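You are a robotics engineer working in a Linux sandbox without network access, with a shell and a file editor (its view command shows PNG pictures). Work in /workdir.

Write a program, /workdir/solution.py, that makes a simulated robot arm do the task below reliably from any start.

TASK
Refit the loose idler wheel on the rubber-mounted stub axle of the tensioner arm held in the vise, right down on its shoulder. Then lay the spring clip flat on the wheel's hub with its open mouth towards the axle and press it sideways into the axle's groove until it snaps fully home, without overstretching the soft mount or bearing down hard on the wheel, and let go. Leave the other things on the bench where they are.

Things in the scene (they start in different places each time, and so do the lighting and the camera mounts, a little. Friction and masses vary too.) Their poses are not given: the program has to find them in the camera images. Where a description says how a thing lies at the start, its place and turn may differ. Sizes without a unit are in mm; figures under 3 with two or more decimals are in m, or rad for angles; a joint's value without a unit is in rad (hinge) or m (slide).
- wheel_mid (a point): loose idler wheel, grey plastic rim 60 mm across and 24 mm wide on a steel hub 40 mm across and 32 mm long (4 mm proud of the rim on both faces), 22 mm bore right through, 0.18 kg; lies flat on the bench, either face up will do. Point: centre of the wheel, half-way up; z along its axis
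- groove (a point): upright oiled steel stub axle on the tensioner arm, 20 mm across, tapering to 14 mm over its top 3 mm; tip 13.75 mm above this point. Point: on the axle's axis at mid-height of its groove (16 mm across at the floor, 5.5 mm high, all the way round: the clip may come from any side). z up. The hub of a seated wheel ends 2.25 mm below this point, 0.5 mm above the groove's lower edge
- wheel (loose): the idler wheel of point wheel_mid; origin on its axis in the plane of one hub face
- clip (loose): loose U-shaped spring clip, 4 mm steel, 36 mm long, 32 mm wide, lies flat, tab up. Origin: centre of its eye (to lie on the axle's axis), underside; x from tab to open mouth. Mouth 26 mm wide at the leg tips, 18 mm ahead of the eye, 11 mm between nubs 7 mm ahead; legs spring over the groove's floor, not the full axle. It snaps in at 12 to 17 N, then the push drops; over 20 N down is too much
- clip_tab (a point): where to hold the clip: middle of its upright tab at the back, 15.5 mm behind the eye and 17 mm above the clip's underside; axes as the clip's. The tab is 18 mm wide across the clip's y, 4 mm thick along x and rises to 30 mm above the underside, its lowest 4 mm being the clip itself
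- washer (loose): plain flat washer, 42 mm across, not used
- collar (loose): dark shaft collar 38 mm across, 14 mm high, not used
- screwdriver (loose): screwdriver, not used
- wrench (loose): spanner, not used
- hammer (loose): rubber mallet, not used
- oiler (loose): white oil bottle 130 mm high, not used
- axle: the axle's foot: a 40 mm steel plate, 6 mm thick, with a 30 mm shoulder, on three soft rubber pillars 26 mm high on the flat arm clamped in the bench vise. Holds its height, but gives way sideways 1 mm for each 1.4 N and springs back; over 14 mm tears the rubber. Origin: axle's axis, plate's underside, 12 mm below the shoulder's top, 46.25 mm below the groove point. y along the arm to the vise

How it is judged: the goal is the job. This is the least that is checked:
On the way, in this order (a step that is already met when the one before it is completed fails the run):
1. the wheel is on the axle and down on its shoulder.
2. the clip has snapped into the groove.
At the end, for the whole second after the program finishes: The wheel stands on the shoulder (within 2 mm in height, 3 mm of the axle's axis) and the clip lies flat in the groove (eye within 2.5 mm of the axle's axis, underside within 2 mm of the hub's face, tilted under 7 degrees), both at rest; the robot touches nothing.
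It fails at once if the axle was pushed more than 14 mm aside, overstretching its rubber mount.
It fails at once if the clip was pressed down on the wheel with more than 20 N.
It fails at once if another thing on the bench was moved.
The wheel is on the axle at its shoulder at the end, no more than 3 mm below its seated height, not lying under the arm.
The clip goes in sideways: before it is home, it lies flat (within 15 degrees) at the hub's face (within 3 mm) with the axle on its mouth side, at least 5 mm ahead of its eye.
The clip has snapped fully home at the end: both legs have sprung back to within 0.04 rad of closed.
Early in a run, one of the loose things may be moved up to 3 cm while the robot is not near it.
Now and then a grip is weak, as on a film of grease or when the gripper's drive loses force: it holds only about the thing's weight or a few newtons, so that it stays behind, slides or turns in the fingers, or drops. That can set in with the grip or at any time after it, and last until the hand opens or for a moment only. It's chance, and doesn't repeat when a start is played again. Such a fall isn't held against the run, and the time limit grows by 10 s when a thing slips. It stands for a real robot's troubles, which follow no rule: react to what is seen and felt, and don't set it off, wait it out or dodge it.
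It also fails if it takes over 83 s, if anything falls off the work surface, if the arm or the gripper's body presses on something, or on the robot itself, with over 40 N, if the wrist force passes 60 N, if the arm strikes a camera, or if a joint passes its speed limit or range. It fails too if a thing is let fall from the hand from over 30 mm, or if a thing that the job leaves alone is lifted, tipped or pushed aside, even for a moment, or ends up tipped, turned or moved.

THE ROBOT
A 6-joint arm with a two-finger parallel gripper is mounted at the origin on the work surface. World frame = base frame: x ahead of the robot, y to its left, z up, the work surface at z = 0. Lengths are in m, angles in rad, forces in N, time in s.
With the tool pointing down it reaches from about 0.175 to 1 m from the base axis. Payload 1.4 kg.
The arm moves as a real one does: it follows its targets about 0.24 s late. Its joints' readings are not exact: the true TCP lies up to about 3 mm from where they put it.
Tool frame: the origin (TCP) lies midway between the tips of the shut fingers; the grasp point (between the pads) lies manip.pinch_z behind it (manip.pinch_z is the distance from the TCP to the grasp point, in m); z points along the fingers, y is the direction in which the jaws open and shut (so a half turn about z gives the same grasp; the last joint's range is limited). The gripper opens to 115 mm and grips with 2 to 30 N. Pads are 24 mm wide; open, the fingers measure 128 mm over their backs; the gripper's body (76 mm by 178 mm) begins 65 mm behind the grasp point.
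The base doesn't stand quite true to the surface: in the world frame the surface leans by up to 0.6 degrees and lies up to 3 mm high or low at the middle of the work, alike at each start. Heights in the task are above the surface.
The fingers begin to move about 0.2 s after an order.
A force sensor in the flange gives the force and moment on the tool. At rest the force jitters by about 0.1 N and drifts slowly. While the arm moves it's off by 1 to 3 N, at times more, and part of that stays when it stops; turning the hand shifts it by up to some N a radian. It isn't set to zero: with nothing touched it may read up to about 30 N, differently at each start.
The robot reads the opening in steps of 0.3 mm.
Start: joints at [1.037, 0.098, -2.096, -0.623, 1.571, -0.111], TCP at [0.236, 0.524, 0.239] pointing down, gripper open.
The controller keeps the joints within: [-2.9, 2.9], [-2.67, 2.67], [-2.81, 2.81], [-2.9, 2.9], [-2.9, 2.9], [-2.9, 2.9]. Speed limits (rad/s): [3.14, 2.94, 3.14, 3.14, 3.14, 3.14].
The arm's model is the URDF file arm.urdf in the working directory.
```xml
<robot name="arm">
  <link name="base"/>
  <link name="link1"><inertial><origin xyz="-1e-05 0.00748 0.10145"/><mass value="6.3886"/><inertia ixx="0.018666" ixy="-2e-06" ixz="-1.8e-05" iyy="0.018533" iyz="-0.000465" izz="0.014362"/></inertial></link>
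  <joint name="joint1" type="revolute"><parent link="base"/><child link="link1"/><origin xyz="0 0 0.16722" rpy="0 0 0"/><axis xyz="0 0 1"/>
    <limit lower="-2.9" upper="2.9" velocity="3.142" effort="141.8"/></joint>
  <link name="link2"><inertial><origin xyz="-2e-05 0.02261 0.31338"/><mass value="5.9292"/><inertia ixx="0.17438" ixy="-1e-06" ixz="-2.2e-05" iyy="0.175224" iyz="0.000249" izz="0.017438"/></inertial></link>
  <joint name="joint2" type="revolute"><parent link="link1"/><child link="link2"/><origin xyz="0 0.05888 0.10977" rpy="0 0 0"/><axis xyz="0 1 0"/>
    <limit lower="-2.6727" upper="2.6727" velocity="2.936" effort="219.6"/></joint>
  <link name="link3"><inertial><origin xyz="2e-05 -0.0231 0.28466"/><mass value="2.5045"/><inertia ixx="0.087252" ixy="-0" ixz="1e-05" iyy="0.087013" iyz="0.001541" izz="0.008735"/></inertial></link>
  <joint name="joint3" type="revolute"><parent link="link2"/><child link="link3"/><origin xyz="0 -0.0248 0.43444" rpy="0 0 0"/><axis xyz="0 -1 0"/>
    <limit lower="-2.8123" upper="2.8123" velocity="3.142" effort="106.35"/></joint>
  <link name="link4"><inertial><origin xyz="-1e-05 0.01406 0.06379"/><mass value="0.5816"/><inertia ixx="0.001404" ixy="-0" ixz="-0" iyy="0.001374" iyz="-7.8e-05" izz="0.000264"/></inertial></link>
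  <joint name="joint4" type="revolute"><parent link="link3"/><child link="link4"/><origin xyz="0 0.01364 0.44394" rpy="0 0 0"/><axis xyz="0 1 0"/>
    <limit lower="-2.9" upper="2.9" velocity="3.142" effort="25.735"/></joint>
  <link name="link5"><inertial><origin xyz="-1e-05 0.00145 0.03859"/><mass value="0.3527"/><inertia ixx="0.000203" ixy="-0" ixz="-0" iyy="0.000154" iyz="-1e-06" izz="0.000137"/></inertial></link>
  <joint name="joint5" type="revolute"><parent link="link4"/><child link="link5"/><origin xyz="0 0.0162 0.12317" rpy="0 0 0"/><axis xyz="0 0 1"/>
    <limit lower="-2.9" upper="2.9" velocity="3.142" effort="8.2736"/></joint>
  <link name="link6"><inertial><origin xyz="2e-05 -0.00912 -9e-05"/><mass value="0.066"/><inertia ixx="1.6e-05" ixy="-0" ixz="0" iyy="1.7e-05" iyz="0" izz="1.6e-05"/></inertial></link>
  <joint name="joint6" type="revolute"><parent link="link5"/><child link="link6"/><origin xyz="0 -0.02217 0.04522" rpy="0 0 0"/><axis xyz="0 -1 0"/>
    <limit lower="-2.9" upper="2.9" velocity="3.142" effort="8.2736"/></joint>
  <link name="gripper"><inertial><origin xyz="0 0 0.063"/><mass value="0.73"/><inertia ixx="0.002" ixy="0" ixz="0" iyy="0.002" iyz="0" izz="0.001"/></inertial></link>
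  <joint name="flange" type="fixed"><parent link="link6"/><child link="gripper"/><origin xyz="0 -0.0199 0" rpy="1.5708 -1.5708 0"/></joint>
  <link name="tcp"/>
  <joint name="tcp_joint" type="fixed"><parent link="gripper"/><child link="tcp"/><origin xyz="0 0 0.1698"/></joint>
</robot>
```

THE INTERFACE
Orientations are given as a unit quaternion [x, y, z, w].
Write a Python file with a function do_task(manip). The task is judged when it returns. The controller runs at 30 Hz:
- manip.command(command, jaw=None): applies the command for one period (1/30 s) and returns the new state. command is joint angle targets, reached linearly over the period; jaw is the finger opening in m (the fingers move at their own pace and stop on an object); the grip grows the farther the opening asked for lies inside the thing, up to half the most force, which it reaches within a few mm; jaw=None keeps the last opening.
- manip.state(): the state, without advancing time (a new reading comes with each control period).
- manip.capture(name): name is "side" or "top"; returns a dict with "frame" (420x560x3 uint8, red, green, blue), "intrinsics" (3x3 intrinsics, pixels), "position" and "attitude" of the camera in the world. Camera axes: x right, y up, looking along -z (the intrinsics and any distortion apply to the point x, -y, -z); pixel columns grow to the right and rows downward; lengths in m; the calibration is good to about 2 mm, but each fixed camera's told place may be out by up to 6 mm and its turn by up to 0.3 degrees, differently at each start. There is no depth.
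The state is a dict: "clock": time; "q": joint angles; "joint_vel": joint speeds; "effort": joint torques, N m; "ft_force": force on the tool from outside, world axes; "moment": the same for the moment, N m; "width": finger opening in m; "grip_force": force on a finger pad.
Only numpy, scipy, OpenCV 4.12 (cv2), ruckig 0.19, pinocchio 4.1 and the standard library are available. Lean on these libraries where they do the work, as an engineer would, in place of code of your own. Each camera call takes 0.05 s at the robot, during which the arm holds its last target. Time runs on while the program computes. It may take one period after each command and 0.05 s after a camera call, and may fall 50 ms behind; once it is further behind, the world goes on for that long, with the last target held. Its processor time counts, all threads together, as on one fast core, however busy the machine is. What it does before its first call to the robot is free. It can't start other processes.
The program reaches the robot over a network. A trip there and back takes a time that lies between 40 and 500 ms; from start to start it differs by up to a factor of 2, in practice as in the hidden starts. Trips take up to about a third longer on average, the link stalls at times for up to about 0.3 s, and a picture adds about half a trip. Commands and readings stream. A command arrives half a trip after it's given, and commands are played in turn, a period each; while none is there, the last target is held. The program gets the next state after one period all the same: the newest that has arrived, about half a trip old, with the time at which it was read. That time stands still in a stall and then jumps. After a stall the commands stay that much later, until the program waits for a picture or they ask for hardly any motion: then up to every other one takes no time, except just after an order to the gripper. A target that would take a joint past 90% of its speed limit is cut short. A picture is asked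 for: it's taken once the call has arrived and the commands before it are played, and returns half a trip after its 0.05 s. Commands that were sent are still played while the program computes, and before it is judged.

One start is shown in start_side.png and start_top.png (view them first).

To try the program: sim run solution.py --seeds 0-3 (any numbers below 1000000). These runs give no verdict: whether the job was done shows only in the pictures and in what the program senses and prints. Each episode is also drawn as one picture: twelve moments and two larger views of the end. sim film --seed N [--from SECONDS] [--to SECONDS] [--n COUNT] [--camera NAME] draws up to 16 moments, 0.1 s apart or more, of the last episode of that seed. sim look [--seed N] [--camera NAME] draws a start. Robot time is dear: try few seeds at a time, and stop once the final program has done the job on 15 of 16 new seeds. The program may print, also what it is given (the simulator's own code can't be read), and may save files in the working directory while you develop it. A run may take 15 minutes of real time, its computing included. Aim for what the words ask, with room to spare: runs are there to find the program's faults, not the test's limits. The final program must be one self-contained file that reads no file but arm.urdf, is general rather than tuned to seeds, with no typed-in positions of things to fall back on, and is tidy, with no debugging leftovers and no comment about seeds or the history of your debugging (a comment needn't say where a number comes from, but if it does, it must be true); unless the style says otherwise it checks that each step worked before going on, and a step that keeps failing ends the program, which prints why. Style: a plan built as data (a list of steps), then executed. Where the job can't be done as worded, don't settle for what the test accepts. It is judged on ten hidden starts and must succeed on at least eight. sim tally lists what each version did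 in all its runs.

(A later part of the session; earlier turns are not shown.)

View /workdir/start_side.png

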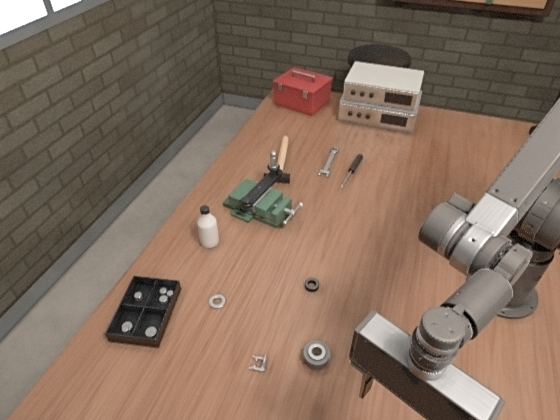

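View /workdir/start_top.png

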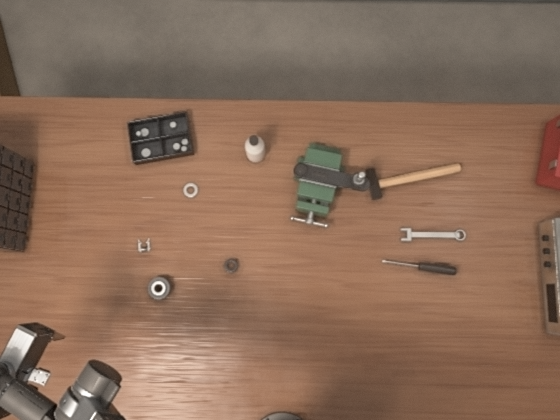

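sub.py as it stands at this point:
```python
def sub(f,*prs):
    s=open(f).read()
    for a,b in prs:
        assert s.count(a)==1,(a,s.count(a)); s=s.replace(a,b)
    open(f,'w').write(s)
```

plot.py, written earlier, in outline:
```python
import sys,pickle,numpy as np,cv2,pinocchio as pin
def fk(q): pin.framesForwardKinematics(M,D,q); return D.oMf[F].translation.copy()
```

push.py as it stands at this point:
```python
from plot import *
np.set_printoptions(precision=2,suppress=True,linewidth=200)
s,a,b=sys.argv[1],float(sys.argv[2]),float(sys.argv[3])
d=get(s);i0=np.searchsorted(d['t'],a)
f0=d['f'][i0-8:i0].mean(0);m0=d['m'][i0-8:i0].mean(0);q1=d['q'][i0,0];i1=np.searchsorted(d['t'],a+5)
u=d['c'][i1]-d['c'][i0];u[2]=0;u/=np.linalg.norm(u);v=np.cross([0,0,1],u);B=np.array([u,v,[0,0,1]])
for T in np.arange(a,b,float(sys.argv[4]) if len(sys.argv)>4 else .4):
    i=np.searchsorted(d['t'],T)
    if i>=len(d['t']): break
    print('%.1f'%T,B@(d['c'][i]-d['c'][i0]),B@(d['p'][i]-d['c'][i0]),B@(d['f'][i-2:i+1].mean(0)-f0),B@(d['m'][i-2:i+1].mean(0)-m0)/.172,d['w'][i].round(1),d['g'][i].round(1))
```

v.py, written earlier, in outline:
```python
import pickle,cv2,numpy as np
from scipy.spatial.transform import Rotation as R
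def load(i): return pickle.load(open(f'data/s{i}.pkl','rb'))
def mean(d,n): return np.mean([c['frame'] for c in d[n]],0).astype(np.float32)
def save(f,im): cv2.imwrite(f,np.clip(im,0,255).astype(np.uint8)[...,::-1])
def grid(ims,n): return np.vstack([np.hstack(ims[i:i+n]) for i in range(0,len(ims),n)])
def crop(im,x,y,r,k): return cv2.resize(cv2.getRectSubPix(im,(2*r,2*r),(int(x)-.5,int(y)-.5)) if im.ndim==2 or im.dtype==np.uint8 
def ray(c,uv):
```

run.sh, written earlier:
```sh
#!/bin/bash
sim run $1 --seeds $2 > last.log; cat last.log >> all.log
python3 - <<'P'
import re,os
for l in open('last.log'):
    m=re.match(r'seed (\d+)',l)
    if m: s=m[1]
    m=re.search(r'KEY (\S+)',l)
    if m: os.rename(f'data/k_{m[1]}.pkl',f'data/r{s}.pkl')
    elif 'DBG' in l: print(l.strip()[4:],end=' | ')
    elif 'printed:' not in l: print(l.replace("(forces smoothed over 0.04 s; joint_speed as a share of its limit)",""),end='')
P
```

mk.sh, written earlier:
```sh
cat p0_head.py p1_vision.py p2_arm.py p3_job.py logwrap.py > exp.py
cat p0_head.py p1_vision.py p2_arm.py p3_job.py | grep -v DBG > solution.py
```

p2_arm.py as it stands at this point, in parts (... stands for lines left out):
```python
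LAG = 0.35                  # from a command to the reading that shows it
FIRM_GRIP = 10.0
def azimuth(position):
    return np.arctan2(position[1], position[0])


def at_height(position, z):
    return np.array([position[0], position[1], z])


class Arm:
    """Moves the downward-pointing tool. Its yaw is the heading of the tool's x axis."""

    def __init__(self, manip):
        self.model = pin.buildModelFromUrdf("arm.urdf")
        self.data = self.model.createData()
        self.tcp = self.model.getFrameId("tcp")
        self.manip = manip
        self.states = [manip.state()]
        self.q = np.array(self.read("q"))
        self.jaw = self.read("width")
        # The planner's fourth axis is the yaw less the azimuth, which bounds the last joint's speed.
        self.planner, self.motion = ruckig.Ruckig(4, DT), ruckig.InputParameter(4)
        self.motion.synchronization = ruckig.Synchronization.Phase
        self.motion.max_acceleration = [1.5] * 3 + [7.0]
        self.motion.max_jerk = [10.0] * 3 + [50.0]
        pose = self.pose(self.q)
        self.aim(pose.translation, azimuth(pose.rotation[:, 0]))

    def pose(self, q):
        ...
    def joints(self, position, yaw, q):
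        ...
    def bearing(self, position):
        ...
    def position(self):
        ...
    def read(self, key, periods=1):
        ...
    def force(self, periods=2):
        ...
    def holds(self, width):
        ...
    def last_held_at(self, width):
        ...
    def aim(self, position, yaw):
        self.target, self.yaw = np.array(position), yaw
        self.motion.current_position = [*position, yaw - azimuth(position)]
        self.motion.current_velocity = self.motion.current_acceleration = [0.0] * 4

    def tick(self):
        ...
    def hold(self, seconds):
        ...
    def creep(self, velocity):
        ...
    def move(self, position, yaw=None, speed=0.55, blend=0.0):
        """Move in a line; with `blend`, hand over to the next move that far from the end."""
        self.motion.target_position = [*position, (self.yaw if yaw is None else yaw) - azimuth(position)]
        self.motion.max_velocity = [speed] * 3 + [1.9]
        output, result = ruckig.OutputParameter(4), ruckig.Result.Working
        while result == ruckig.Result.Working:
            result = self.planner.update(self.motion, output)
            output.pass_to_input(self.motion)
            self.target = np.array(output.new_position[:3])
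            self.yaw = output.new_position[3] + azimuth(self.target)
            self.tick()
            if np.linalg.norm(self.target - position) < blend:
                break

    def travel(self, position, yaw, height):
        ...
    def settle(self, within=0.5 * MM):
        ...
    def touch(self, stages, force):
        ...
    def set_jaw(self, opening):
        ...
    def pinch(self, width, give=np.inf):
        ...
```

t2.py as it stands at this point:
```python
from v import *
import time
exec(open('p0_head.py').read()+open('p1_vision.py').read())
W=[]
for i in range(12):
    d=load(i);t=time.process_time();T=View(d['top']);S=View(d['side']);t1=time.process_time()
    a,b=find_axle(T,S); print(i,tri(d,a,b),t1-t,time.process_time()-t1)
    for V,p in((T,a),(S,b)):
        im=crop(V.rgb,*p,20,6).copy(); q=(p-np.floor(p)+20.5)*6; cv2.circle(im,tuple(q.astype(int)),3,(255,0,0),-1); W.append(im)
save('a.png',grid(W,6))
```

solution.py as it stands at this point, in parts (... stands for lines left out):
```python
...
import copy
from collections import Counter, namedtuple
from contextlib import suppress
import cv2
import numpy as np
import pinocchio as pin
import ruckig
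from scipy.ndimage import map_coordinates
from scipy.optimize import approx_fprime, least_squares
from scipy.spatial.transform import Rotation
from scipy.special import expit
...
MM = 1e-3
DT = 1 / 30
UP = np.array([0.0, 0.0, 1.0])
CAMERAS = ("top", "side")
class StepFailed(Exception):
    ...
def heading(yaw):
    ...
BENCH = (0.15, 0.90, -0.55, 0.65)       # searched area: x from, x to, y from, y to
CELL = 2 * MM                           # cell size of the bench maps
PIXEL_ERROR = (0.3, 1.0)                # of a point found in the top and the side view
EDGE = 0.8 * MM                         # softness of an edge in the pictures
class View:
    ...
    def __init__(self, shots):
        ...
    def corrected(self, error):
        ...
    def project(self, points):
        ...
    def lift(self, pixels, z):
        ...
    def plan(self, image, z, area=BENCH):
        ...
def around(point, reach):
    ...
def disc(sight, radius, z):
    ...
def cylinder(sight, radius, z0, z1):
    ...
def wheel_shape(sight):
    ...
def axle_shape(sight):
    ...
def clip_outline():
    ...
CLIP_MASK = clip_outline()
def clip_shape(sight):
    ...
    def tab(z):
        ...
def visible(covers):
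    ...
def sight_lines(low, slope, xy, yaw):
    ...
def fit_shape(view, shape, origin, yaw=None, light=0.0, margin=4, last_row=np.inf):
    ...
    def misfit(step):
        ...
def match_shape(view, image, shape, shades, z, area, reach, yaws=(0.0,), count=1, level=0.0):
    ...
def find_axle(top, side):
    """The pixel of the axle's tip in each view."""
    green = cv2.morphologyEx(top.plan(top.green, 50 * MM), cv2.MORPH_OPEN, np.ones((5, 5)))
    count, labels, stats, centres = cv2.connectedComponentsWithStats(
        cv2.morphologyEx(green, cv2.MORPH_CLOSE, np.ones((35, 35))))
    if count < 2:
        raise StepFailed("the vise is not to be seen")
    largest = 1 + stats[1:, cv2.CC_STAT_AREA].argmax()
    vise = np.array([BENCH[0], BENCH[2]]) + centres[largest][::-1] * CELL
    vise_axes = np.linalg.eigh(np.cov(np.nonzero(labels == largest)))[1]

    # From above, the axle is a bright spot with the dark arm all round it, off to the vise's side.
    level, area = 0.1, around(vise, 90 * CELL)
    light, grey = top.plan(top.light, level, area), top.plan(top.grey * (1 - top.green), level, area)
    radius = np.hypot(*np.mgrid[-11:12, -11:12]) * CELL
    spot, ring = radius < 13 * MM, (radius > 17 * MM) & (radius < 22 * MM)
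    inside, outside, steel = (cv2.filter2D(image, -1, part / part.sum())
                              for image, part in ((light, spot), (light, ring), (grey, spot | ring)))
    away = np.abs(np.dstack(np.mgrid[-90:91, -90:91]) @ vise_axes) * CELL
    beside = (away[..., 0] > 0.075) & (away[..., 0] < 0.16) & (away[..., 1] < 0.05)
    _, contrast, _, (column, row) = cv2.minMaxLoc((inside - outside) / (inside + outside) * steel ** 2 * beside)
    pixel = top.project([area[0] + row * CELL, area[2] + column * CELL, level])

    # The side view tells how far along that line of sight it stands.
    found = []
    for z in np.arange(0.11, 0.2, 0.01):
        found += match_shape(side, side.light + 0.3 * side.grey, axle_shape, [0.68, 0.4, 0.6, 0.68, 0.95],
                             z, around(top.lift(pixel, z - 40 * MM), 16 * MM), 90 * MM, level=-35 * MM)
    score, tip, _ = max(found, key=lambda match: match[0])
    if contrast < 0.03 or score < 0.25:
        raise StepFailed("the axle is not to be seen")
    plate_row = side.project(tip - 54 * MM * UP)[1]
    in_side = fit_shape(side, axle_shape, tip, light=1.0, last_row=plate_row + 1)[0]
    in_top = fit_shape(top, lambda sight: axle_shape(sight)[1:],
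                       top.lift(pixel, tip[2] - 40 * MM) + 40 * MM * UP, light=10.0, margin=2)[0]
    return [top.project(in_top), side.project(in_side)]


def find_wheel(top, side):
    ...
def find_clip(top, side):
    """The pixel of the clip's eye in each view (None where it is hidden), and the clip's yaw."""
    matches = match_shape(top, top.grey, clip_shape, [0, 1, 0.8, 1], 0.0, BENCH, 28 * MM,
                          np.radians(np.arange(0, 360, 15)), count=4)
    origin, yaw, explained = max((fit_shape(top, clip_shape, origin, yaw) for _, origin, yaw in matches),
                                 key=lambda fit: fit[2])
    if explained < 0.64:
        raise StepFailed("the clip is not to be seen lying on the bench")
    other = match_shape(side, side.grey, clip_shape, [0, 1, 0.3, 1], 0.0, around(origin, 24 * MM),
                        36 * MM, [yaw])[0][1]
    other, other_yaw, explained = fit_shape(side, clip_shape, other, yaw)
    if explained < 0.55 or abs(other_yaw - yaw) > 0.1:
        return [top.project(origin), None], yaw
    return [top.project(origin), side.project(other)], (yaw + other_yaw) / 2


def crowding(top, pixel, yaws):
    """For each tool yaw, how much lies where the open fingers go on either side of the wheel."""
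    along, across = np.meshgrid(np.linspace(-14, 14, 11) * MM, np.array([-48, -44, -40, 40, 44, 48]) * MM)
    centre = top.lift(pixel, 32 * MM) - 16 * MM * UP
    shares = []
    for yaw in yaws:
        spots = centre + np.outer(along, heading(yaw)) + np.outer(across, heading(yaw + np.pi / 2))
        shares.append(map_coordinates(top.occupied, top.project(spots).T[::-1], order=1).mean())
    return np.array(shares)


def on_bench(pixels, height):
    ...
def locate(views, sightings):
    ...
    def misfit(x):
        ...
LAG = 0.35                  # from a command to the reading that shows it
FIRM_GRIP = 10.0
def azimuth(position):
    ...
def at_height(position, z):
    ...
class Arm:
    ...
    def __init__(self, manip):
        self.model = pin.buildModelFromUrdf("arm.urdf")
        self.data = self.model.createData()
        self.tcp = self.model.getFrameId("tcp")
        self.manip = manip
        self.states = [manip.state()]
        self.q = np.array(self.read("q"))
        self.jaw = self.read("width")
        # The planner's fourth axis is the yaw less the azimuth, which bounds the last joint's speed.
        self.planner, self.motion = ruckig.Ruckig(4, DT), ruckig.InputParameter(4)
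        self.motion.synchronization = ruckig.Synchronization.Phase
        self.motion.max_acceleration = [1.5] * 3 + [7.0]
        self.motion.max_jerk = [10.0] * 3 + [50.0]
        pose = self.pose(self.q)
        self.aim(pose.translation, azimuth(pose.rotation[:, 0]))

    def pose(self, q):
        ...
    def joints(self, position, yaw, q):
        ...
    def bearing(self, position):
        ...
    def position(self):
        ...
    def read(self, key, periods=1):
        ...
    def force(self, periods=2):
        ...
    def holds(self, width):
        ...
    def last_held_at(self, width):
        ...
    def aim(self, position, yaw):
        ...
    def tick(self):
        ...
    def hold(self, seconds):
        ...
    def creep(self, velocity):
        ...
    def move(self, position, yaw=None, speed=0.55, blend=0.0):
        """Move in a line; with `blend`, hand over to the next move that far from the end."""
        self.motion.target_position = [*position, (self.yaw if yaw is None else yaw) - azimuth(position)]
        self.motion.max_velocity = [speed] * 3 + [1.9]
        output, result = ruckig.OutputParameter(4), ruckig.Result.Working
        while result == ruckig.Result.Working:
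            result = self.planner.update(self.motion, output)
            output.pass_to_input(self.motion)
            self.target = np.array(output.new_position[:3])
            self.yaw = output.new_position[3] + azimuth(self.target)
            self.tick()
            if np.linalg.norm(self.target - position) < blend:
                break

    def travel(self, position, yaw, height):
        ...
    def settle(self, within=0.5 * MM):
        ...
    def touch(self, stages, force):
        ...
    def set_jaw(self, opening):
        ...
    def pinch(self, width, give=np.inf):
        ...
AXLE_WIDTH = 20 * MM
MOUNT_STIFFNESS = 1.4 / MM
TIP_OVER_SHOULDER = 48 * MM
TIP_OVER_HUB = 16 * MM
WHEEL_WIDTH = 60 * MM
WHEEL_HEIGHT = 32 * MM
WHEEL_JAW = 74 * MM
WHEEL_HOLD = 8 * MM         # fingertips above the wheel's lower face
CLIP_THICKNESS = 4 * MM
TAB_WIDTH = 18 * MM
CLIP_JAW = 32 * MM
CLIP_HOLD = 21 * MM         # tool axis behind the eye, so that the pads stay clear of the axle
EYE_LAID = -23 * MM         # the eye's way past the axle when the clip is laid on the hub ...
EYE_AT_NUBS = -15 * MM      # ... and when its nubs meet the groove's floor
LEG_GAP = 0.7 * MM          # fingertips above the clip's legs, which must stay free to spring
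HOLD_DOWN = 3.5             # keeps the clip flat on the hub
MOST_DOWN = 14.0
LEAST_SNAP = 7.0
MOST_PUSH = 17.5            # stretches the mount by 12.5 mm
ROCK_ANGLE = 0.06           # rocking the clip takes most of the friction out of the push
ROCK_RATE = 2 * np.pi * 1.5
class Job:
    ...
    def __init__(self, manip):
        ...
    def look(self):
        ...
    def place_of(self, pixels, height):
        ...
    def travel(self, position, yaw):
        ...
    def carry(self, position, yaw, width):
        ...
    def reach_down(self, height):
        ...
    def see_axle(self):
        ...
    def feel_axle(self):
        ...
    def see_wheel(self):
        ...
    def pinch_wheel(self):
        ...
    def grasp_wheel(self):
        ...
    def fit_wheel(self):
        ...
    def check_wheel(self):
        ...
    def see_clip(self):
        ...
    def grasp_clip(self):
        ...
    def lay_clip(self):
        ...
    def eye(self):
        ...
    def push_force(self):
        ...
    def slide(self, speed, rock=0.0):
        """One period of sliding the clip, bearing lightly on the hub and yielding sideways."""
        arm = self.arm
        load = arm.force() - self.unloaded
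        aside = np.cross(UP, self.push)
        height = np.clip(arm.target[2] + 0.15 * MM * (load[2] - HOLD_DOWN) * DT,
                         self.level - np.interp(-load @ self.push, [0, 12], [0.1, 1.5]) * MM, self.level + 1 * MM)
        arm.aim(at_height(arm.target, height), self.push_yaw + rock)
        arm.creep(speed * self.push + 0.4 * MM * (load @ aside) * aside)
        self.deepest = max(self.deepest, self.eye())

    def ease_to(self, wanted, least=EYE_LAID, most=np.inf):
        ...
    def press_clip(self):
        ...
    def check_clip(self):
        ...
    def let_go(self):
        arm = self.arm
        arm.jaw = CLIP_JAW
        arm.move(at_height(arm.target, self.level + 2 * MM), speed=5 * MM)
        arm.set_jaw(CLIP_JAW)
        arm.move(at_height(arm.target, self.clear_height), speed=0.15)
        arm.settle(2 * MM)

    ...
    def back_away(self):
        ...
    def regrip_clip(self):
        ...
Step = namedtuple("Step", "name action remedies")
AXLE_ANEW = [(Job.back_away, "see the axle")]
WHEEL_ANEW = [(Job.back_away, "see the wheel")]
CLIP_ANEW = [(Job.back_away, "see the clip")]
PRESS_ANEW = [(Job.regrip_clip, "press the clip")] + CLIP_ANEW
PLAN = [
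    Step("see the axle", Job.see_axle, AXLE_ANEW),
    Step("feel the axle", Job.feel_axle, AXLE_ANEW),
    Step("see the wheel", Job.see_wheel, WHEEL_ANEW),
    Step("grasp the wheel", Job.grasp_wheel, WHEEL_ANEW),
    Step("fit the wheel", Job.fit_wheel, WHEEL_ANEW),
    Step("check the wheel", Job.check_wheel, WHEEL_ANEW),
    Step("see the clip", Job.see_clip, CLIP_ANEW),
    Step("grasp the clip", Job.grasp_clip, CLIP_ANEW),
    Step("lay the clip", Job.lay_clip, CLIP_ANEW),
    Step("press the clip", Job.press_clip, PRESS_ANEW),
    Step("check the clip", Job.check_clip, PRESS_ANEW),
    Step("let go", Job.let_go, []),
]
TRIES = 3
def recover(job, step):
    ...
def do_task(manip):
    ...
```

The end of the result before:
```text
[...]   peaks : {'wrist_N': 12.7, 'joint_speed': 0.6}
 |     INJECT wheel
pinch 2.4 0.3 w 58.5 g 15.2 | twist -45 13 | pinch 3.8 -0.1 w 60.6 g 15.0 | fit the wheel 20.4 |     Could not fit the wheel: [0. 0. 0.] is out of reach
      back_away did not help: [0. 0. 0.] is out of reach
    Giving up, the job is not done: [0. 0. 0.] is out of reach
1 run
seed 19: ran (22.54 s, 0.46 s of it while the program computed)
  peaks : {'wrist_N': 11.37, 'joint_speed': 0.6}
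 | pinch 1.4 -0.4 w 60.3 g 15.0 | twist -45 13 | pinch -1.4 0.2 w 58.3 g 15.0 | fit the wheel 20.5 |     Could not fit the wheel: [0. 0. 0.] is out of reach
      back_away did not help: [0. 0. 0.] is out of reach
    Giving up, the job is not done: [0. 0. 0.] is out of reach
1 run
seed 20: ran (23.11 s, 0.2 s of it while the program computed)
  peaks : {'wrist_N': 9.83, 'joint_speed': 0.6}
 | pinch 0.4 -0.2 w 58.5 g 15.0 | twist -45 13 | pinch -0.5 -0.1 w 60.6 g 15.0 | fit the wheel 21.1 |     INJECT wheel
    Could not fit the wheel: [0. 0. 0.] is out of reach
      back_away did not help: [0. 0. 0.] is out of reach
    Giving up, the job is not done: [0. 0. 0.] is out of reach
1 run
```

```bash
cd /workdir; python3 - <<'E'
from sub import sub
sub('p2_arm.py',
("        self.planner, self.motion = ruckig.Ruckig(4, DT), ruckig.InputParameter(4)\n","        self.motion = ruckig.InputParameter(4)\n"),
("        output, result = ruckig.OutputParameter(4), ruckig.Result.Working","        planner, output, result = ruckig.Ruckig(4, DT), ruckig.OutputParameter(4), ruckig.Result.Working"),
("self.planner.update","planner.update"))
E
sh mk.sh
cat > fuzz.py <<'E'
exec(open('solution.py').read())
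class Mn:
    q=np.array([1.037,.098,-2.096,-.623,1.571,-.111]);t=0;v=np.zeros(6);m=0
    def state(s): return dict(q=s.q,clock=s.t,width=.1)
    def command(s,q,jaw): s.v=np.maximum(s.v,abs(q-s.q)*30);s.m=max(s.m,abs(q[5]));s.q=q;s.t+=1;return s.state()
m=Mn();a=Arm(m);r=np.random.default_rng(0);home=(a.target,a.yaw)
for i in range(600):
    p=r.uniform([.35,-.3,.0],[.72,.5,.2]);y=azimuth(p)+r.uniform(-2.36,2.36)
    if i%7==0:p,y=home
    if i%2:a.move(at_height(a.target,.2),blend=.02)
    a.travel(p,y,.2);a.move(p);a.move(p+r.normal(size=3)*10**r.uniform(-9,-2))
print(m.v,m.m)
E
python3 fuzz.py
t(){ (cat exp.py inj.py; echo "$2") > exp2.py; ./run.sh exp2.py $1 | sed 's/.*grasp the wheel 1[0-9]\.[0-9]//' | grep -v drawn; }
t 18 "CLIP=lambda p,f:p[2]>.1; CJ=.0177; CN=1e9; WHEEL=lambda p:.014>p[2]>.0081"
t 19 "CLIP=lambda p,f:p[2]>.1 and f>9; CJ=.0177; CN=1e9; WHEEL=lambda p:p[1]<.02 and p[2]<.165"
t 20 "CLIP=lambda p,f:p[2]>.06; CJ=.020; CN=8; WHEEL=lambda p:p[2]>.06"
```

```text
seed 18: ran (67.04 s, 0.28 s of it while the program computed)
  peaks : {'wrist_N': 12.05, 'joint_speed': 0.6}
 | pinch 1.8 0.1 w 58.5 g 15.0 | twist -45 13 | pinch 3.8 -0.1 w 60.6 g 15.0 | fit the wheel 20.0 |     INJECT wheel
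    Could not fit the wheel: it slipped out of the fingers when lifted
see the wheel 22.5 | wheel [518.9  96.6  30.5] | grasp the wheel 22.5 | pinch 0.0 -0.4 w 58.3 g 15.0 | twist -45 13 | pinch 0.7 -0.5 w 60.6 g 15.0 | fit the wheel 30.5 | seat -0.1 | check the wheel 37.8 | hub -0.04 | see the clip 40.7 | clip [552.  304.   -0.9] 1.75 | grasp the clip 40.7 | cliptop 5.2 | pinch -0.0 -0.1 w 17.8 g 15.0 | lay the clip 48.9 |     INJECT clip
lay -0.44 | press the clip 55.8 | push 11.8 5.3 eye 0.0 | check the clip 61.1 | tug -4.1 eye -4.2 slack -0.9 | home 1.6 eye 0.0 | let go 64.0 |     The wheel is seated and the clip is home.
1 run
seed 19: ran (56.6 s, 0.4 s of it while the program computed)
  peaks : {'wrist_N': 21.91, 'joint_speed': 0.6}
 | pinch 1.4 -0.3 w 60.3 g 15.0 | twist -45 13 | pinch 0.0 -0.1 w 58.3 g 15.0 | fit the wheel 20.3 |     INJECT wheel
seat 19.3 | check the wheel 26.3 | hub -0.06 | see the clip 29.1 | clip [5.884e+02 2.598e+02 4.000e-01] 4.21 | grasp the clip 29.1 | cliptop 5.1 | pinch -0.0 -0.0 w 17.8 g 15.0 | lay the clip 36.7 | lay -0.08 | press the clip 43.7 |     INJECT clip
push 12.9 8.0 eye 3.0 | check the clip 50.6 | tug -5.3 eye -2.4 slack 2.1 | home 2.9 eye 3.6 | let go 53.5 |     The wheel is seated and the clip is home.
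1 run
seed 20: stopped at 83.00 s: out of time (83.0 s, 0.42 s of it while the program computed)
  peaks : {'wrist_N': 12.37, 'joint_speed': 0.6}
 | pinch 0.4 -0.1 w 58.5 g 15.0 | twist -45 13 | pinch -0.5 -0.3 w 60.6 g 15.0 | fit the wheel 21.1 |     INJECT wheel
    Could not fit the wheel: the wheel slipped out of the fingers on the way
see the wheel 26.4 | wheel [497.8 232.4  31.6] | grasp the wheel 26.4 | pinch 0.4 -0.7 w 59.1 g 15.0 | twist -75 2 | pinch -0.3 -0.6 w 60.3 g 15.0 | fit the wheel 34.4 | seat -0.7 | check the wheel 42.4 | hub -0.02 | see the clip 45.3 | clip [4.356e+02 2.425e+02 2.000e-01] 3.95 | grasp the clip 45.3 | cliptop 4.6 | pinch -0.2 -0.3 w 17.8 g 15.0 | lay the clip 53.0 |     INJECT clip
    Could not lay the clip: the clip slipped out of the fingers
1 run
Traceback (most recent call last):
  File "/workdir/fuzz.py", line 11, in <module>
    a.travel(p,y,.2);a.move(p);a.move(p+r.normal(size=3)*10**r.uniform(-9,-2))
                     ~~~~~~^^^
  File "<string>", line 416, in move
ruckig.RuckigError: 
[ruckig] error in step 2 in dof: 3 for t sync: 0.000000 input: 
inp.synchronization = Synchronization.Phase
inp.current_position = [0.3790931137512867, 0.2220916610693109, 0.05476981971991147, 0.9565177735141921]
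inp.current_velocity = [0, -2.775557561562891e-17, 0, 7.766691855458355e-16]
inp.current_acceleration = [0, 0, 0, -1.77635683940025e-15]
inp.target_position = [0.3790931137512867, 0.2220916610693108, 0.05476981971991144, 0.9565177735141923]
inp.target_velocity = [0, 0, 0, 0]
inp.target_acceleration = [0, 0, 0, 0]
inp.max_velocity = [0.55, 0.55, 0.55, 1.9]
inp.max_acceleration = [1.5, 1.5, 1.5, 7]
inp.max_jerk = [10, 10, 10, 50]
inp.max_position = [inf, inf, inf, inf]
inp.min_position = [-inf, -inf, -inf, -inf]
```

```bash
cd /workdir; tail -16 last.log; python3 - <<'E'
from sub import sub
sub('p2_arm.py',
("self.motion.current_position = [*position, yaw - azimuth(position)]","self.motion.current_position = planner_axes(position, yaw)"),
("        self.motion.target_position = [*position, (self.yaw if yaw is None else yaw) - azimuth(position)]\n","        yaw = self.yaw if yaw is None else yaw\n        self.motion.target_position = planner_axes(position, yaw)\n"),
("< blend:\n                break\n","< blend:\n                return\n        self.aim(position, yaw)\n"),
("        # The planner's fourth axis is the yaw less the azimuth, which bounds the last joint's speed.\n",""),
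("class Arm:",'''def planner_axes(position, yaw):
    """Planning the yaw relative to the azimuth bounds the last joint's speed."""
    return np.round([*position, yaw - azimuth(position)], 5).tolist()


class Arm:'''),
("        yaw = self.yaw if yaw is None else yaw\n","        if np.linalg.norm(self.target - position) < blend:\n            return\n        yaw = self.yaw if yaw is None else yaw\n"))
E
sh mk.sh; sed -i 's/range(600)/range(2500)/' fuzz.py; python3 fuzz.py; python3 -c "
from plot import *
d=get(18);print(d['g'][-300:-100:20],d['w'][-200])"
```

```text
    DBG see the clip 58.8
    DBG clip [4.401e+02 2.395e+02 3.000e-01] 3.85
    DBG grasp the clip 58.8
    DBG cliptop 4.6
    DBG pinch 0.0 0.1 w 17.8 g 15.0
    DBG lay the clip 66.4
    DBG lay -0.07
    DBG press the clip 73.2
    DBG push 12.2 7.5 eye 3.0
    DBG check the clip 78.8
    DBG tug -3.9 eye -1.9 slack 1.4
    DBG home 1.1 eye 1.9
    DBG let go 82.1
    KEY 0.39078
seed 20 drawn, picture: /workdir/pics/film_86_20.png
1 run
[1.81418745 2.2501043  1.83261819 2.3697539  0.00621923 2.03113154] 2.517391927077213
[7.19713613 7.17969373 7.18139939 7.17970826 7.23216467 7.25020096
 7.26417549 7.26047941 7.21962914 7.20571965] 17.793999999999997
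```

```bash
cd /workdir; t(){ (cat exp.py inj.py; echo "$2") > exp2.py; ./run.sh exp2.py $1 | sed 's/.*check the wheel//' ; }
t 18 "CLIP=lambda p,f:p[2]>.1; CJ=.01794; CN=1e9; WHEEL=lambda p:0"
t 19 "CLIP=lambda p,f:p[2]>.1 and f>9; CJ=.01794; CN=1e9; WHEEL=lambda p:0"; python3 plot.py 18 40 75; python3 plot.py 19 40 75 b.png
```

View /workdir/b.png

```text
seed 18: ran (59.67 s, 0.43 s of it while the program computed)
  peaks : {'wrist_N': 11.33, 'joint_speed': 0.6}
 27.0 | hub -0.03 | see the clip 29.9 |     Could not see the clip: the clip is not to be seen lying on the bench
see the clip 32.6 | clip [552.5 304.5  -0.9] 1.75 | grasp the clip 32.6 | cliptop 5.2 | pinch -0.2 0.1 w 17.8 g 15.0 | lay the clip 40.5 |     INJECT clip
lay None | press the clip 47.6 |     Could not press the clip: the clip slides in the fingers
pinch -0.1 0.1 w 17.8 g 15.0 | press the clip 51.9 |     Could not press the clip: the clip slides in the fingers
pinch -0.1 -0.1 w 17.8 g 15.0 | press the clip 55.1 |     Could not press the clip: the clip slides in the fingers
pinch -0.1 -0.1 w 17.8 g 15.0 |     Giving up, the job is not done: the clip slides in the fingers
seed 18 drawn, picture: /workdir/pics/film_87_18.png
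1 run
seed 19: ran (64.15 s, 0.37 s of it while the program computed)
  peaks : {'wrist_N': 14.14, 'joint_speed': 0.6}
 27.4 | hub -0.05 | see the clip 30.3 | clip [5.881e+02 2.580e+02 3.000e-01] 4.21 | grasp the clip 30.3 | cliptop 5.2 | pinch -0.0 -0.0 w 17.8 g 15.0 | lay the clip 37.9 | lay 0.1 | press the clip 44.7 |     INJECT clip
push 9.9 5.2 eye -2.4 | check the clip 48.0 |     Could not check the clip: the clip does not hold on the axle
pinch 0.1 -0.2 w 17.8 g 15.0 | press the clip 52.6 | push 13.2 7.7 eye 2.2 | check the clip 57.9 | tug -4.5 eye -2.2 slack 1.3 | home 1.7 eye 2.5 | let go 61.0 |     The wheel is seated and the clip is home.
seed 19 drawn, picture: /workdir/pics/film_88_19.png
1 run
```

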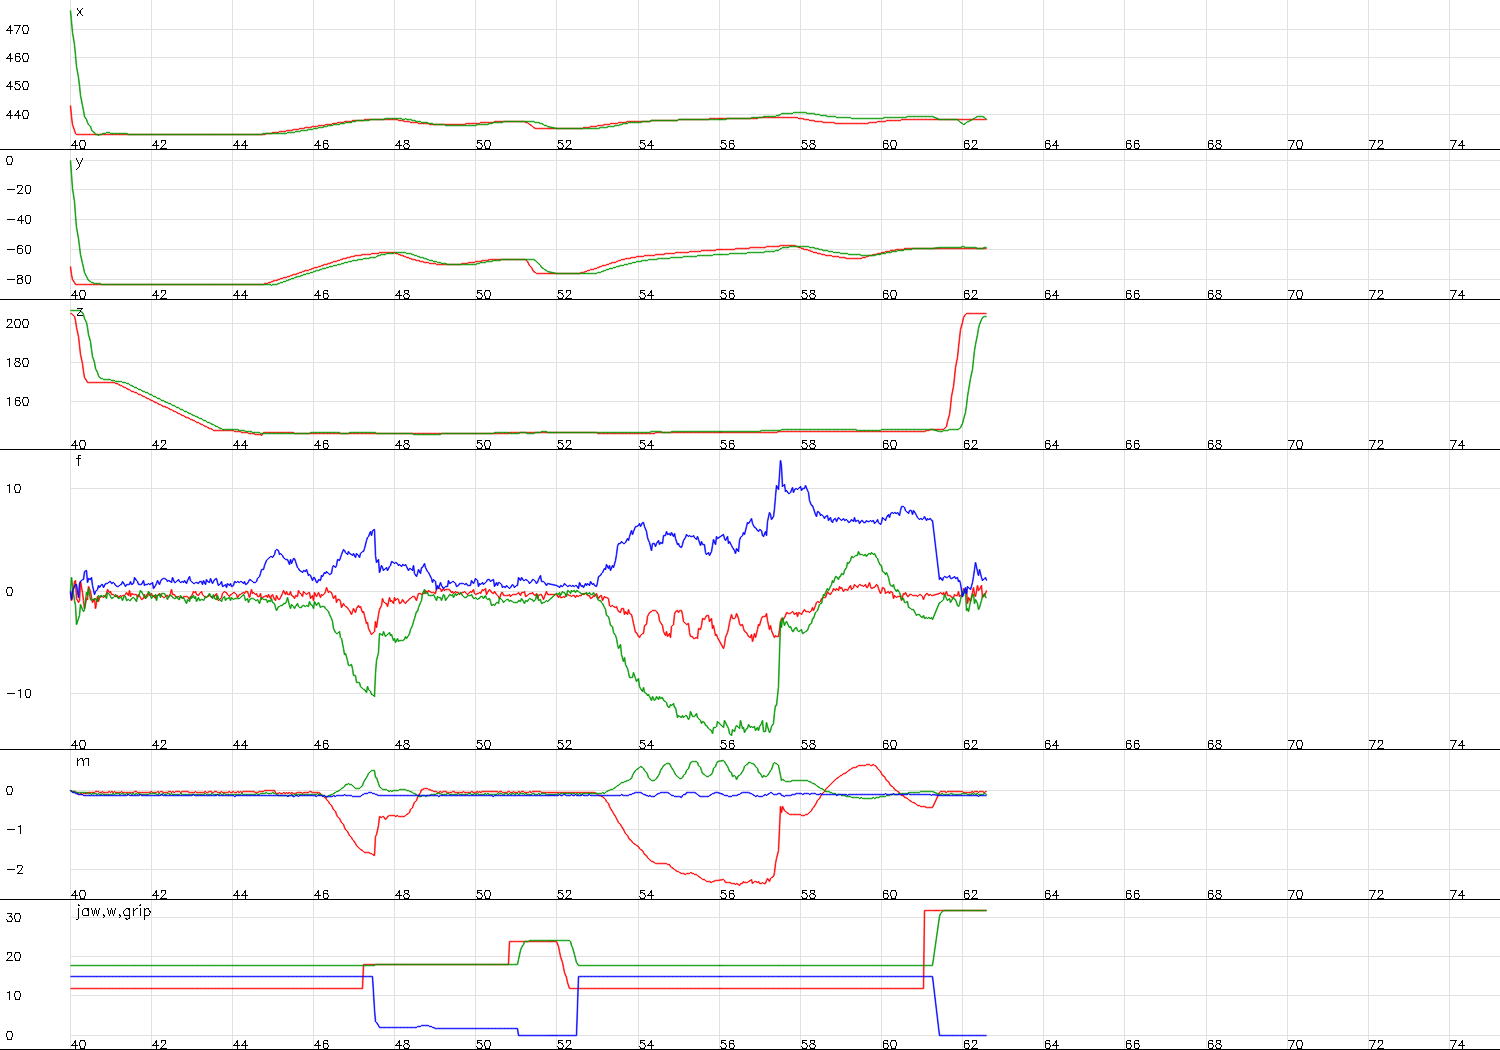

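```bash
cd /workdir; python3 push.py 18 46.3 56 .25; cat > t6.py <<'E'
from v import *
from plot import get
exec(open('p0_head.py').read()+open('p1_vision.py').read())
d=get(18);P=d['pics'];A=[]
for k in range(0,8,2):
    T,S=View([P[k][2]]),View([P[k+1][2]])
    m=match_shape(T,T.grey,clip_shape,[0,1,.8,1],0,BENCH,28*MM,np.radians(np.arange(0,360,15)),4)
    print([(round(s,2),round(float(fit_shape(T,clip_shape,o,y)[2]),2)) for s,o,y in m])
    for V in (T,S): A+=[crop(V.rgb,*V.project([.552,.304,0]),18,5),np.dstack([crop(V.grey,*V.project([.552,.304,0]),18,5)*255]*3)]
save('a.png',grid(A,8))
E
python3 t6.py; sim film --seed 18 --from 48 --to 53 --n 4 --camera side; python3 -c "
import cv2,glob,numpy as np
im=cv2.imread(sorted(glob.glob('pics/part_*_18.png'))[-1]);cv2.imwrite('b.png',np.hstack([cv2.resize(im[y+160:y+230,x+345:x+405],None,fx=6,fy=6,interpolation=2) for y in (0,450) for x in (0,600)]))"
```

View /workdir/a.png

View /workdir/b.png

```text
46.3 [0. 0. 0.] [0.   0.06 0.13] [ 0.09 -0.    0.2 ] [ 0.06  0.04 -0.01] 18.1 1.9
46.5 [-0.  -0.  -0.7] [-0.   -0.06  0.1 ] [0.23 0.25 0.13] [ 0.03  0.   -0.05] 18.1 1.9
46.8 [-0.  -0.  -1.4] [ 0.   -0.01 -0.52] [0.27 0.1  0.07] [ 0.03  0.02 -0.03] 18.1 1.9
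47.0 [-0.  -0.  -2.2] [ 0.01  0.   -1.33] [ 0.53 -0.04  0.13] [ 0.01 -0.04 -0.04] 18.1 1.9
47.3 [-0.  -0.  -2.6] [ 0.   -0.02 -2.  ] [0.33 0.4  0.33] [ 0.02 -0.01 -0.03] 18.1 1.8
47.5 [-0.  -0.  -2.6] [-0.02 -0.16 -2.37] [-0.09  0.28  0.76] [ 0.03 -0.03 -0.06] 18.1 1.5
47.8 [ 2.1  -0.   -2.07] [-0.01 -0.11 -2.45] [0.1  0.31 1.01] [-0.08 -0.02 -0.06] 18.1 1.5
48.0 [ 4.5  -0.04 -2.11] [ 1.46  0.14 -2.63] [-0.36 -0.05  1.26] [-0.08 -0.03  0.02] 18.1 1.5
48.3 [ 6.6  -0.06 -2.13] [ 3.9   0.3  -2.57] [-0.46  0.18  0.6 ] [-0.12 -0.06  0.03] 18.1 1.5
48.5 [ 9.   -0.07 -2.09] [ 6.4   0.29 -2.42] [-0.17  0.38  0.4 ] [-0.07 -0.01  0.  ] 18.1 1.5
48.8 [11.1  -0.08 -2.17] [ 8.26  0.02 -2.15] [-2.11  0.16  0.73] [-0.04  1.38  0.05] 18.1 1.5
49.0 [13.5  -0.12 -2.27] [10.55 -0.15 -1.93] [-2.79 -0.4   1.02] [-0.01  2.34  0.11] 18.1 1.5
49.3 [15.6  -0.19 -2.38] [12.72 -0.13 -1.86] [-3.16 -0.01  0.8 ] [-0.15  2.8   0.1 ] 18.1 1.7
49.5 [18.   -0.21 -2.44] [15.18 -0.25 -2.1 ] [-3.35  0.33  1.55] [0.02 3.41 0.06] 18.1 1.9
49.8 [20.1  -0.22 -2.48] [17.41 -0.3  -2.31] [-3.4   0.34  1.55] [-0.08  3.31 -0.02] 18.1 2.1
50.0 [20.7  -0.23 -2.44] [19.57 -0.38 -2.31] [-3.39  0.12  2.18] [-0.09  3.76 -0.04] 18.1 2.5
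50.3 [20.7  -0.23 -1.67] [20.49 -0.35 -2.32] [-3.31  0.29  2.25] [-0.19  3.58 -0.13] 18.1 2.5
50.5 [20.7  -0.23 -1.67] [21.14 -0.21 -2.46] [-2.4   0.08  2.35] [-0.07  2.56 -0.02] 19.8 1.4
50.8 [17.5  -0.17 -1.66] [21.26  0.06 -2.33] [0.12 0.44 1.92] [ 0.41  0.01 -0.01] 23.8 0.5
51.0 [ 8.    0.   -1.66] [18.06 -0.25 -1.72] [ 0.04 -0.18  0.92] [ 0.   -0.12 -0.03] 24.1 0.0
51.3 [ 8.    0.   -1.67] [10.08 -0.16 -1.59] [-0.08 -0.35  0.62] [-0.04 -0.02 -0.01] 24.1 0.0
51.5 [ 8.    0.   -1.67] [ 8.26  0.05 -1.72] [-0.03  0.34  0.52] [-0.02 -0.08 -0.01] 24.1 0.0
51.8 [ 8.    0.   -1.67] [ 8.11  0.08 -1.74] [-0.1   0.19  0.14] [-0.08 -0.09 -0.01] 19.8 0.0
52.0 [ 9.5  -0.02 -1.75] [ 8.03  0.01 -1.68] [-0.05  0.25  0.16] [-0.1  -0.08 -0.01] 17.8 14.1
52.3 [11.6  -0.03 -1.88] [ 8.42 -0.02 -1.64] [-0.04  0.19  0.06] [-0.09  0.15 -0.06] 17.8 14.0
52.5 [14.   -0.03 -2.  ] [11.   -0.05 -1.51] [-1.26  0.27  0.35] [-0.09  0.92  0.02] 17.8 14.0
52.8 [16.1  -0.06 -2.11] [13.33  0.04 -1.67] [-1.56 -0.03  0.7 ] [-0.24  0.95  0.04] 17.8 14.0
53.0 [18.5  -0.11 -2.23] [15.83  0.14 -2.21] [-1.46  0.25  0.52] [-0.31  0.97  0.05] 17.8 14.0
53.3 [19.1  -0.11 -2.23] [17.81 -0.04 -2.23] [-2.46  0.47  1.22] [-0.03  2.16  0.06] 17.8 15.0
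53.5 [19.1  -0.11 -1.67] [18.69 -0.13 -2.2 ] [-3.93  0.37  0.71] [0.04 3.47 0.12] 17.8 15.0
53.8 [19.1  -0.11 -1.67] [19.53 -0.12 -2.22] [-1.85  0.13  0.4 ] [0.02 1.12 0.13] 21.8 0.2
54.0 [12.85 -0.   -1.66] [19.54  0.03 -2.16] [-0.79  0.25  0.51] [ 0.03 -0.17  0.11] 24.1 0.1
54.3 [ 8.    0.09 -1.67] [15.2  -0.39 -1.47] [-0.01  0.88  0.09] [-0.09 -0.2  -0.  ] 24.1 0.0
54.5 [ 8.    0.09 -1.67] [ 8.81 -0.13 -1.52] [0.02 0.05 0.66] [-0.02 -0.03 -0.02] 24.1 0.0
54.8 [ 8.    0.09 -1.67] [ 8.18  0.04 -1.64] [0.3  0.01 0.55] [-0.03 -0.06  0.01] 24.1 0.0
55.0 [ 8.    0.09 -1.67] [ 8.04  0.08 -1.66] [ 0.15 -0.    0.6 ] [-0.08 -0.03 -0.01] 17.8 15.0
55.3 [10.1   0.04 -1.78] [ 8.02  0.08 -1.66] [ 0.09 -0.06  0.45] [-0.08 -0.05 -0.03] 17.8 15.0
55.5 [12.5  -0.01 -1.9 ] [ 9.28  0.12 -1.63] [-0.84 -0.09  1.03] [0.02 0.62 0.06] 17.8 15.0
55.8 [14.6  -0.04 -1.98] [11.67  0.14 -1.57] [-1.85  0.22  1.18] [-0.04  1.38  0.04] 17.8 10.6
[(0.83, 0.74), (0.76, 0.55), (0.73, 0.53), (0.67, 0.45)]
[(0.77, 0.58), (0.75, 0.64), (0.73, 0.51), (0.67, 0.45)]
[(0.77, 0.58), (0.75, 0.64), (0.73, 0.51), (0.67, 0.44)]
[(0.77, 0.58), (0.76, 0.66), (0.72, 0.52), (0.67, 0.44)]
picture: /workdir/pics/part_2_18.png
```

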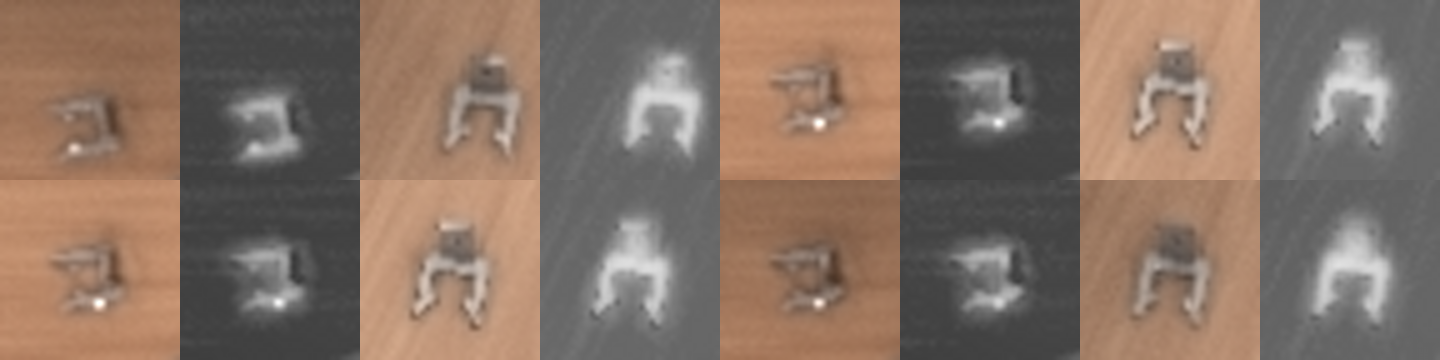

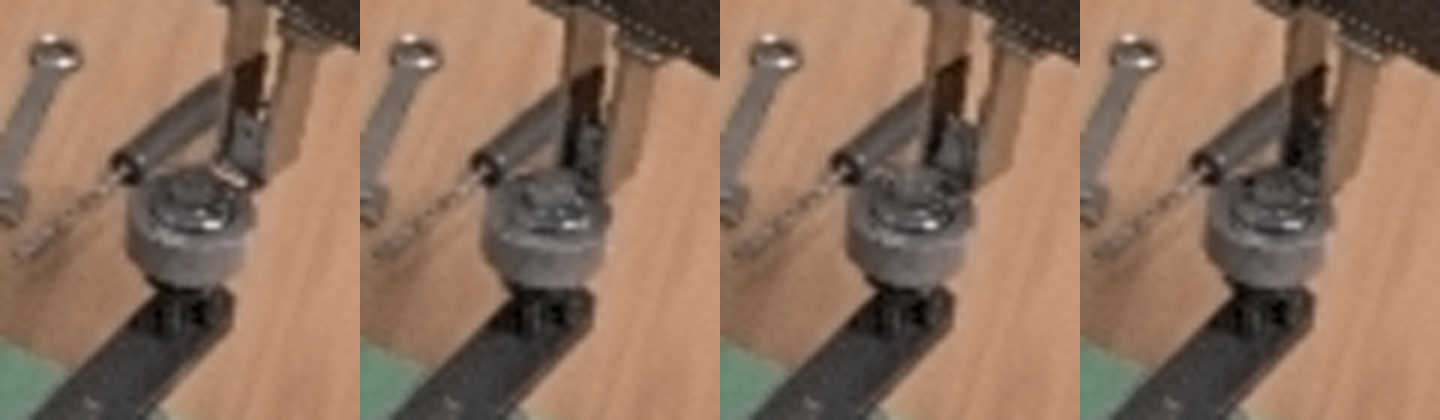

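```bash
cd /workdir; python3 - <<'E'
from sub import sub
s=open('p1_vision.py').read()
a=s.index("    matches = match_shape(top, top.grey, clip_shape");b=s.index("\n\ndef crowding")
s=s[:a]+'''    found = []
    for _, origin, yaw in match_shape(top, top.grey, clip_shape, [0, 1, 0.8, 1], 0.0, BENCH, 28 * MM,
                                      np.radians(np.arange(0, 360, 15)), count=4):
        origin, yaw, from_top = fit_shape(top, clip_shape, origin, yaw)
        other = match_shape(side, side.grey, clip_shape, [0, 1, 0.3, 1], 0.0, around(origin, 24 * MM),
                            36 * MM, [yaw])[0][1]
        other, other_yaw, from_side = fit_shape(side, clip_shape, other, yaw)
        if from_side > 0.55 and from_top + from_side > 1.22 and abs(other_yaw - yaw) < 0.15:
            found.append((from_top + from_side, [top.project(origin), side.project(other)], (yaw + other_yaw) / 2))
        elif from_top > 0.64:
            found.append((from_top + 0.6, [top.project(origin), None], yaw))
    if not found:
        raise StepFailed("the clip is not to be seen lying on the bench")
    return max(found, key=lambda match: match[0])[1:]
'''+s[b:]
open('p1_vision.py','w').write(s)
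sub('p3_job.py',("TRIES = 3","TRIES = 5"),
("""        height = np.clip(arm.target[2] + 0.15 * MM * (load[2] - HOLD_DOWN) * DT,
                         self.level - np.interp(-load @ self.push, [0, 12], [0.1, 1.5]) * MM, self.level + 1 * MM)
""","""        lowest = self.level - np.interp(self.push_force(), [0, 12], [0.1, 1.5]) * MM    # pushing lifts the arm
        height = np.clip(arm.target[2] + 0.25 * MM * (load[2] - HOLD_DOWN) * DT, lowest, self.level + 3 * MM)
"""),
("arm.move(at_height(arm.target, self.level + 2 * MM), speed=5 * MM)","arm.move(arm.target + 2 * MM * UP, speed=5 * MM)"))
E
sh mk.sh; cat > t7.py <<'E'
from v import *
from plot import get
import glob
exec(open('solution.py').read().replace("    if not found:","    L.append([round(float(f[0]),2) for f in found])\n    if not found:"))
L=[]
for i in range(51):
    d=load(i);find_clip(*[View(d[n][:1]) for n in CAMERAS])
for s in range(1,21):
    P=get(s)['pics'];find_clip(View([P[2][2]]),View([P[3][2]]))
print(sorted(L)[:8],max(map(len,L)))
E
python3 t7.py; ./run.sh exp.py 21-26
```

```text
[[1.32], [1.37], [1.41], [1.41], [1.45], [1.46], [1.47], [1.48]] 1
seed 21: ran (57.38 s, 0.46 s of it while the program computed)
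  peaks : {'wrist_N': 12.39, 'joint_speed': 0.6}
see the axle 0.0 | tip [ 606.4 -221.2  147.3] | feel the axle 0.0 | pinch -1.4 -1.3 w 19.8 g 15.0 | pinch -4.1 -2.0 w 23.2 g 1.5 | tip [ 603.1 -224.6  151.3] | see the wheel 12.5 | wheel [579.6 239.1  31.5] | grasp the wheel 12.5 | pinch 0.0 0.1 w 58.3 g 15.0 | twist -45 13 | pinch -4.6 0.3 w 60.6 g 15.0 | fit the wheel 20.5 | seat -1.2 | check the wheel 28.2 | hub -0.01 | see the clip 31.1 | clip [495.2 321.6   0.9] 0.69 | grasp the clip 31.1 | cliptop 5.2 | pinch 0.0 -0.2 w 17.8 g 15.0 | lay the clip 39.2 | lay -0.47 | press the clip 46.2 | push 11.7 7.4 eye 0.8 | check the clip 51.4 | tug -4.0 eye -3.6 slack -0.3 | home 2.2 eye 1.4 | let go 54.4 |     The wheel is seated and the clip is home.
seed 22: ran (55.09 s, 0.48 s of it while the program computed)
  peaks : {'wrist_N': 11.8, 'joint_speed': 0.6}
see the axle 0.0 | tip [608.8 -39.9 157.6] | feel the axle 0.0 | pinch -3.6 -1.4 w 22.1 g 1.8 | pinch 1.6 1.2 w 19.8 g 15.0 | tip [612.9 -41.7 156. ] | see the wheel 12.9 | wheel [545.4 297.2  31.1] | grasp the wheel 12.9 | pinch -0.2 -0.5 w 59.4 g 15.0 | twist -45 13 | pinch -0.8 0.3 w 60.0 g 15.0 | fit the wheel 20.3 | seat -1.3 | check the wheel 27.9 | hub -0.03 | see the clip 30.8 | clip [ 5.300e+02  1.904e+02 -2.000e-01] 0.82 | grasp the clip 30.8 | cliptop 4.2 | pinch -0.0 0.2 w 17.8 g 15.0 | lay the clip 38.1 | lay -0.48 | press the clip 44.5 | push 11.5 5.8 eye -0.7 | check the clip 49.3 | tug -4.6 eye -5.4 slack -1.7 | home 2.9 eye 0.2 | let go 52.1 |     The wheel is seated and the clip is home.
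seed 23: ran (55.35 s, 0.46 s of it while the program computed)
  peaks : {'wrist_N': 12.59, 'joint_speed': 0.6}
see the axle 0.0 | tip [512.2 -47.6 150.7] | feel the axle 0.0 | pinch 0.5 0.5 w 19.8 g 15.0 | pinch -0.3 -0.0 w 19.8 g 15.0 | tip [511.7 -47.4 150.6] | see the wheel 12.6 | wheel [534.4 275.7  31.3] | grasp the wheel 12.6 | pinch 0.0 -0.3 w 58.8 g 15.0 | twist -45 13 | pinch 0.4 0.0 w 60.6 g 15.0 | fit the wheel 20.2 | seat -1.1 | check the wheel 27.6 | hub -0.05 | see the clip 30.5 | clip [4.095e+02 2.072e+02 3.000e-01] 2.72 | grasp the clip 30.5 | cliptop 4.2 | pinch -0.1 -0.1 w 17.8 g 15.0 | lay the clip 38.2 | lay -0.18 | press the clip 44.5 | push 11.5 4.5 eye 2.8 | check the clip 49.7 | tug -4.6 eye -1.8 slack 2.3 | home 2.4 eye 3.5 | let go 52.4 |     The wheel is seated and the clip is home.
seed 24: ran (57.45 s, 0.52 s of it while the program computed)
  peaks : {'wrist_N': 12.36, 'joint_speed': 0.6}
see the axle 0.0 | tip [ 595.2 -196.1  155.2] | feel the axle 0.0 | pinch -6.8 -2.1 w 29.0 g 1.6 | pinch -1.8 -2.0 w 20.4 g 1.3 | tip [ 596.6 -203.3  155.1] | see the wheel 12.6 | wheel [485.5 177.   31.3] | grasp the wheel 12.6 | pinch 3.9 -0.1 w 59.7 g 15.0 | twist -45 13 | pinch -0.6 -0.3 w 60.0 g 15.0 | fit the wheel 20.2 | seat -0.2 | check the wheel 27.9 | hub -0.02 | see the clip 30.9 | clip [5.416e+02 3.024e+02 5.000e-01] 2.16 | grasp the clip 30.9 | cliptop 5.3 | pinch 0.0 0.1 w 17.8 g 15.0 | lay the clip 39.3 | lay -0.32 | press the clip 46.2 | push 11.7 7.3 eye 0.2 | check the clip 51.6 | tug -4.8 eye -3.7 slack 0.5 | home 2.7 eye 2.2 | let go 54.4 |     The wheel is seated and the clip is home.
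seed 25: ran (58.03 s, 0.49 s of it while the program computed)
  peaks : {'wrist_N': 12.68, 'joint_speed': 0.6}
see the axle 0.0 | tip [ 516.8 -246.8  161.5] | feel the axle 0.0 | pinch -3.1 -2.3 w 21.5 g 1.6 | pinch 1.4 1.3 w 19.5 g 15.0 | tip [ 519.5 -249.6  155.6] | see the wheel 13.2 | wheel [553.6 144.4  32. ] | grasp the wheel 13.2 | pinch 3.9 0.0 w 59.1 g 14.8 | twist -45 13 | pinch -5.1 -0.0 w 60.3 g 15.0 | fit the wheel 20.8 | seat -0.1 | check the wheel 28.3 | hub -0.03 | see the clip 31.1 | clip [461.4 291.7  -1.2] 2.56 | grasp the clip 31.1 | cliptop 5.0 | pinch 0.7 0.1 w 17.8 g 15.0 | lay the clip 39.6 | lay -0.19 | press the clip 46.4 | push 12.6 7.5 eye 1.9 | check the clip 51.9 | tug -5.0 eye -4.5 slack -0.4 | home 3.2 eye 2.0 | let go 55.0 |     The wheel is seated and the clip is home.
seed 26: ran (58.35 s, 0.47 s of it while the program computed)
  peaks : {'wrist_N': 11.88, 'joint_speed': 0.6}
see the axle 0.0 | tip [597.6 -34.9 154.9] | feel the axle 0.0 | pinch -5.2 -1.9 w 27.0 g 1.6 | pinch 4.1 2.0 w 23.5 g 1.3 | tip [604.6 -36.1 154.3] | see the wheel 12.1 | wheel [474.4 434.9  31.6] | grasp the wheel 12.1 | pinch 0.0 -0.2 w 58.3 g 15.0 | twist -45 13 | pinch 2.3 -0.1 w 60.6 g 15.0 | fit the wheel 20.1 | seat -2.3 | check the wheel 28.2 | hub -0.02 | see the clip 31.4 | clip [ 6.259e+02  2.328e+02 -1.000e-01] 2.11 | grasp the clip 31.4 | cliptop 5.0 | pinch 0.0 0.1 w 17.8 g 15.0 | lay the clip 40.0 | lay -0.33 | press the clip 46.4 | push 11.8 5.0 eye 1.8 | check the clip 51.8 | tug -4.0 eye -3.0 slack 0.5 | home 1.9 eye 1.8 | let go 55.3 |     The wheel is seated and the clip is home.
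seed 21 drawn, picture: /workdir/pics/film_94_21.png
seed 22 drawn, picture: /workdir/pics/film_94_22.png
seed 23 drawn, picture: /workdir/pics/film_94_23.png
seed 24 drawn, picture: /workdir/pics/film_94_24.png
seed 25 drawn, picture: /workdir/pics/film_94_25.png
seed 26 drawn, picture: /workdir/pics/film_94_26.png
6 run
```

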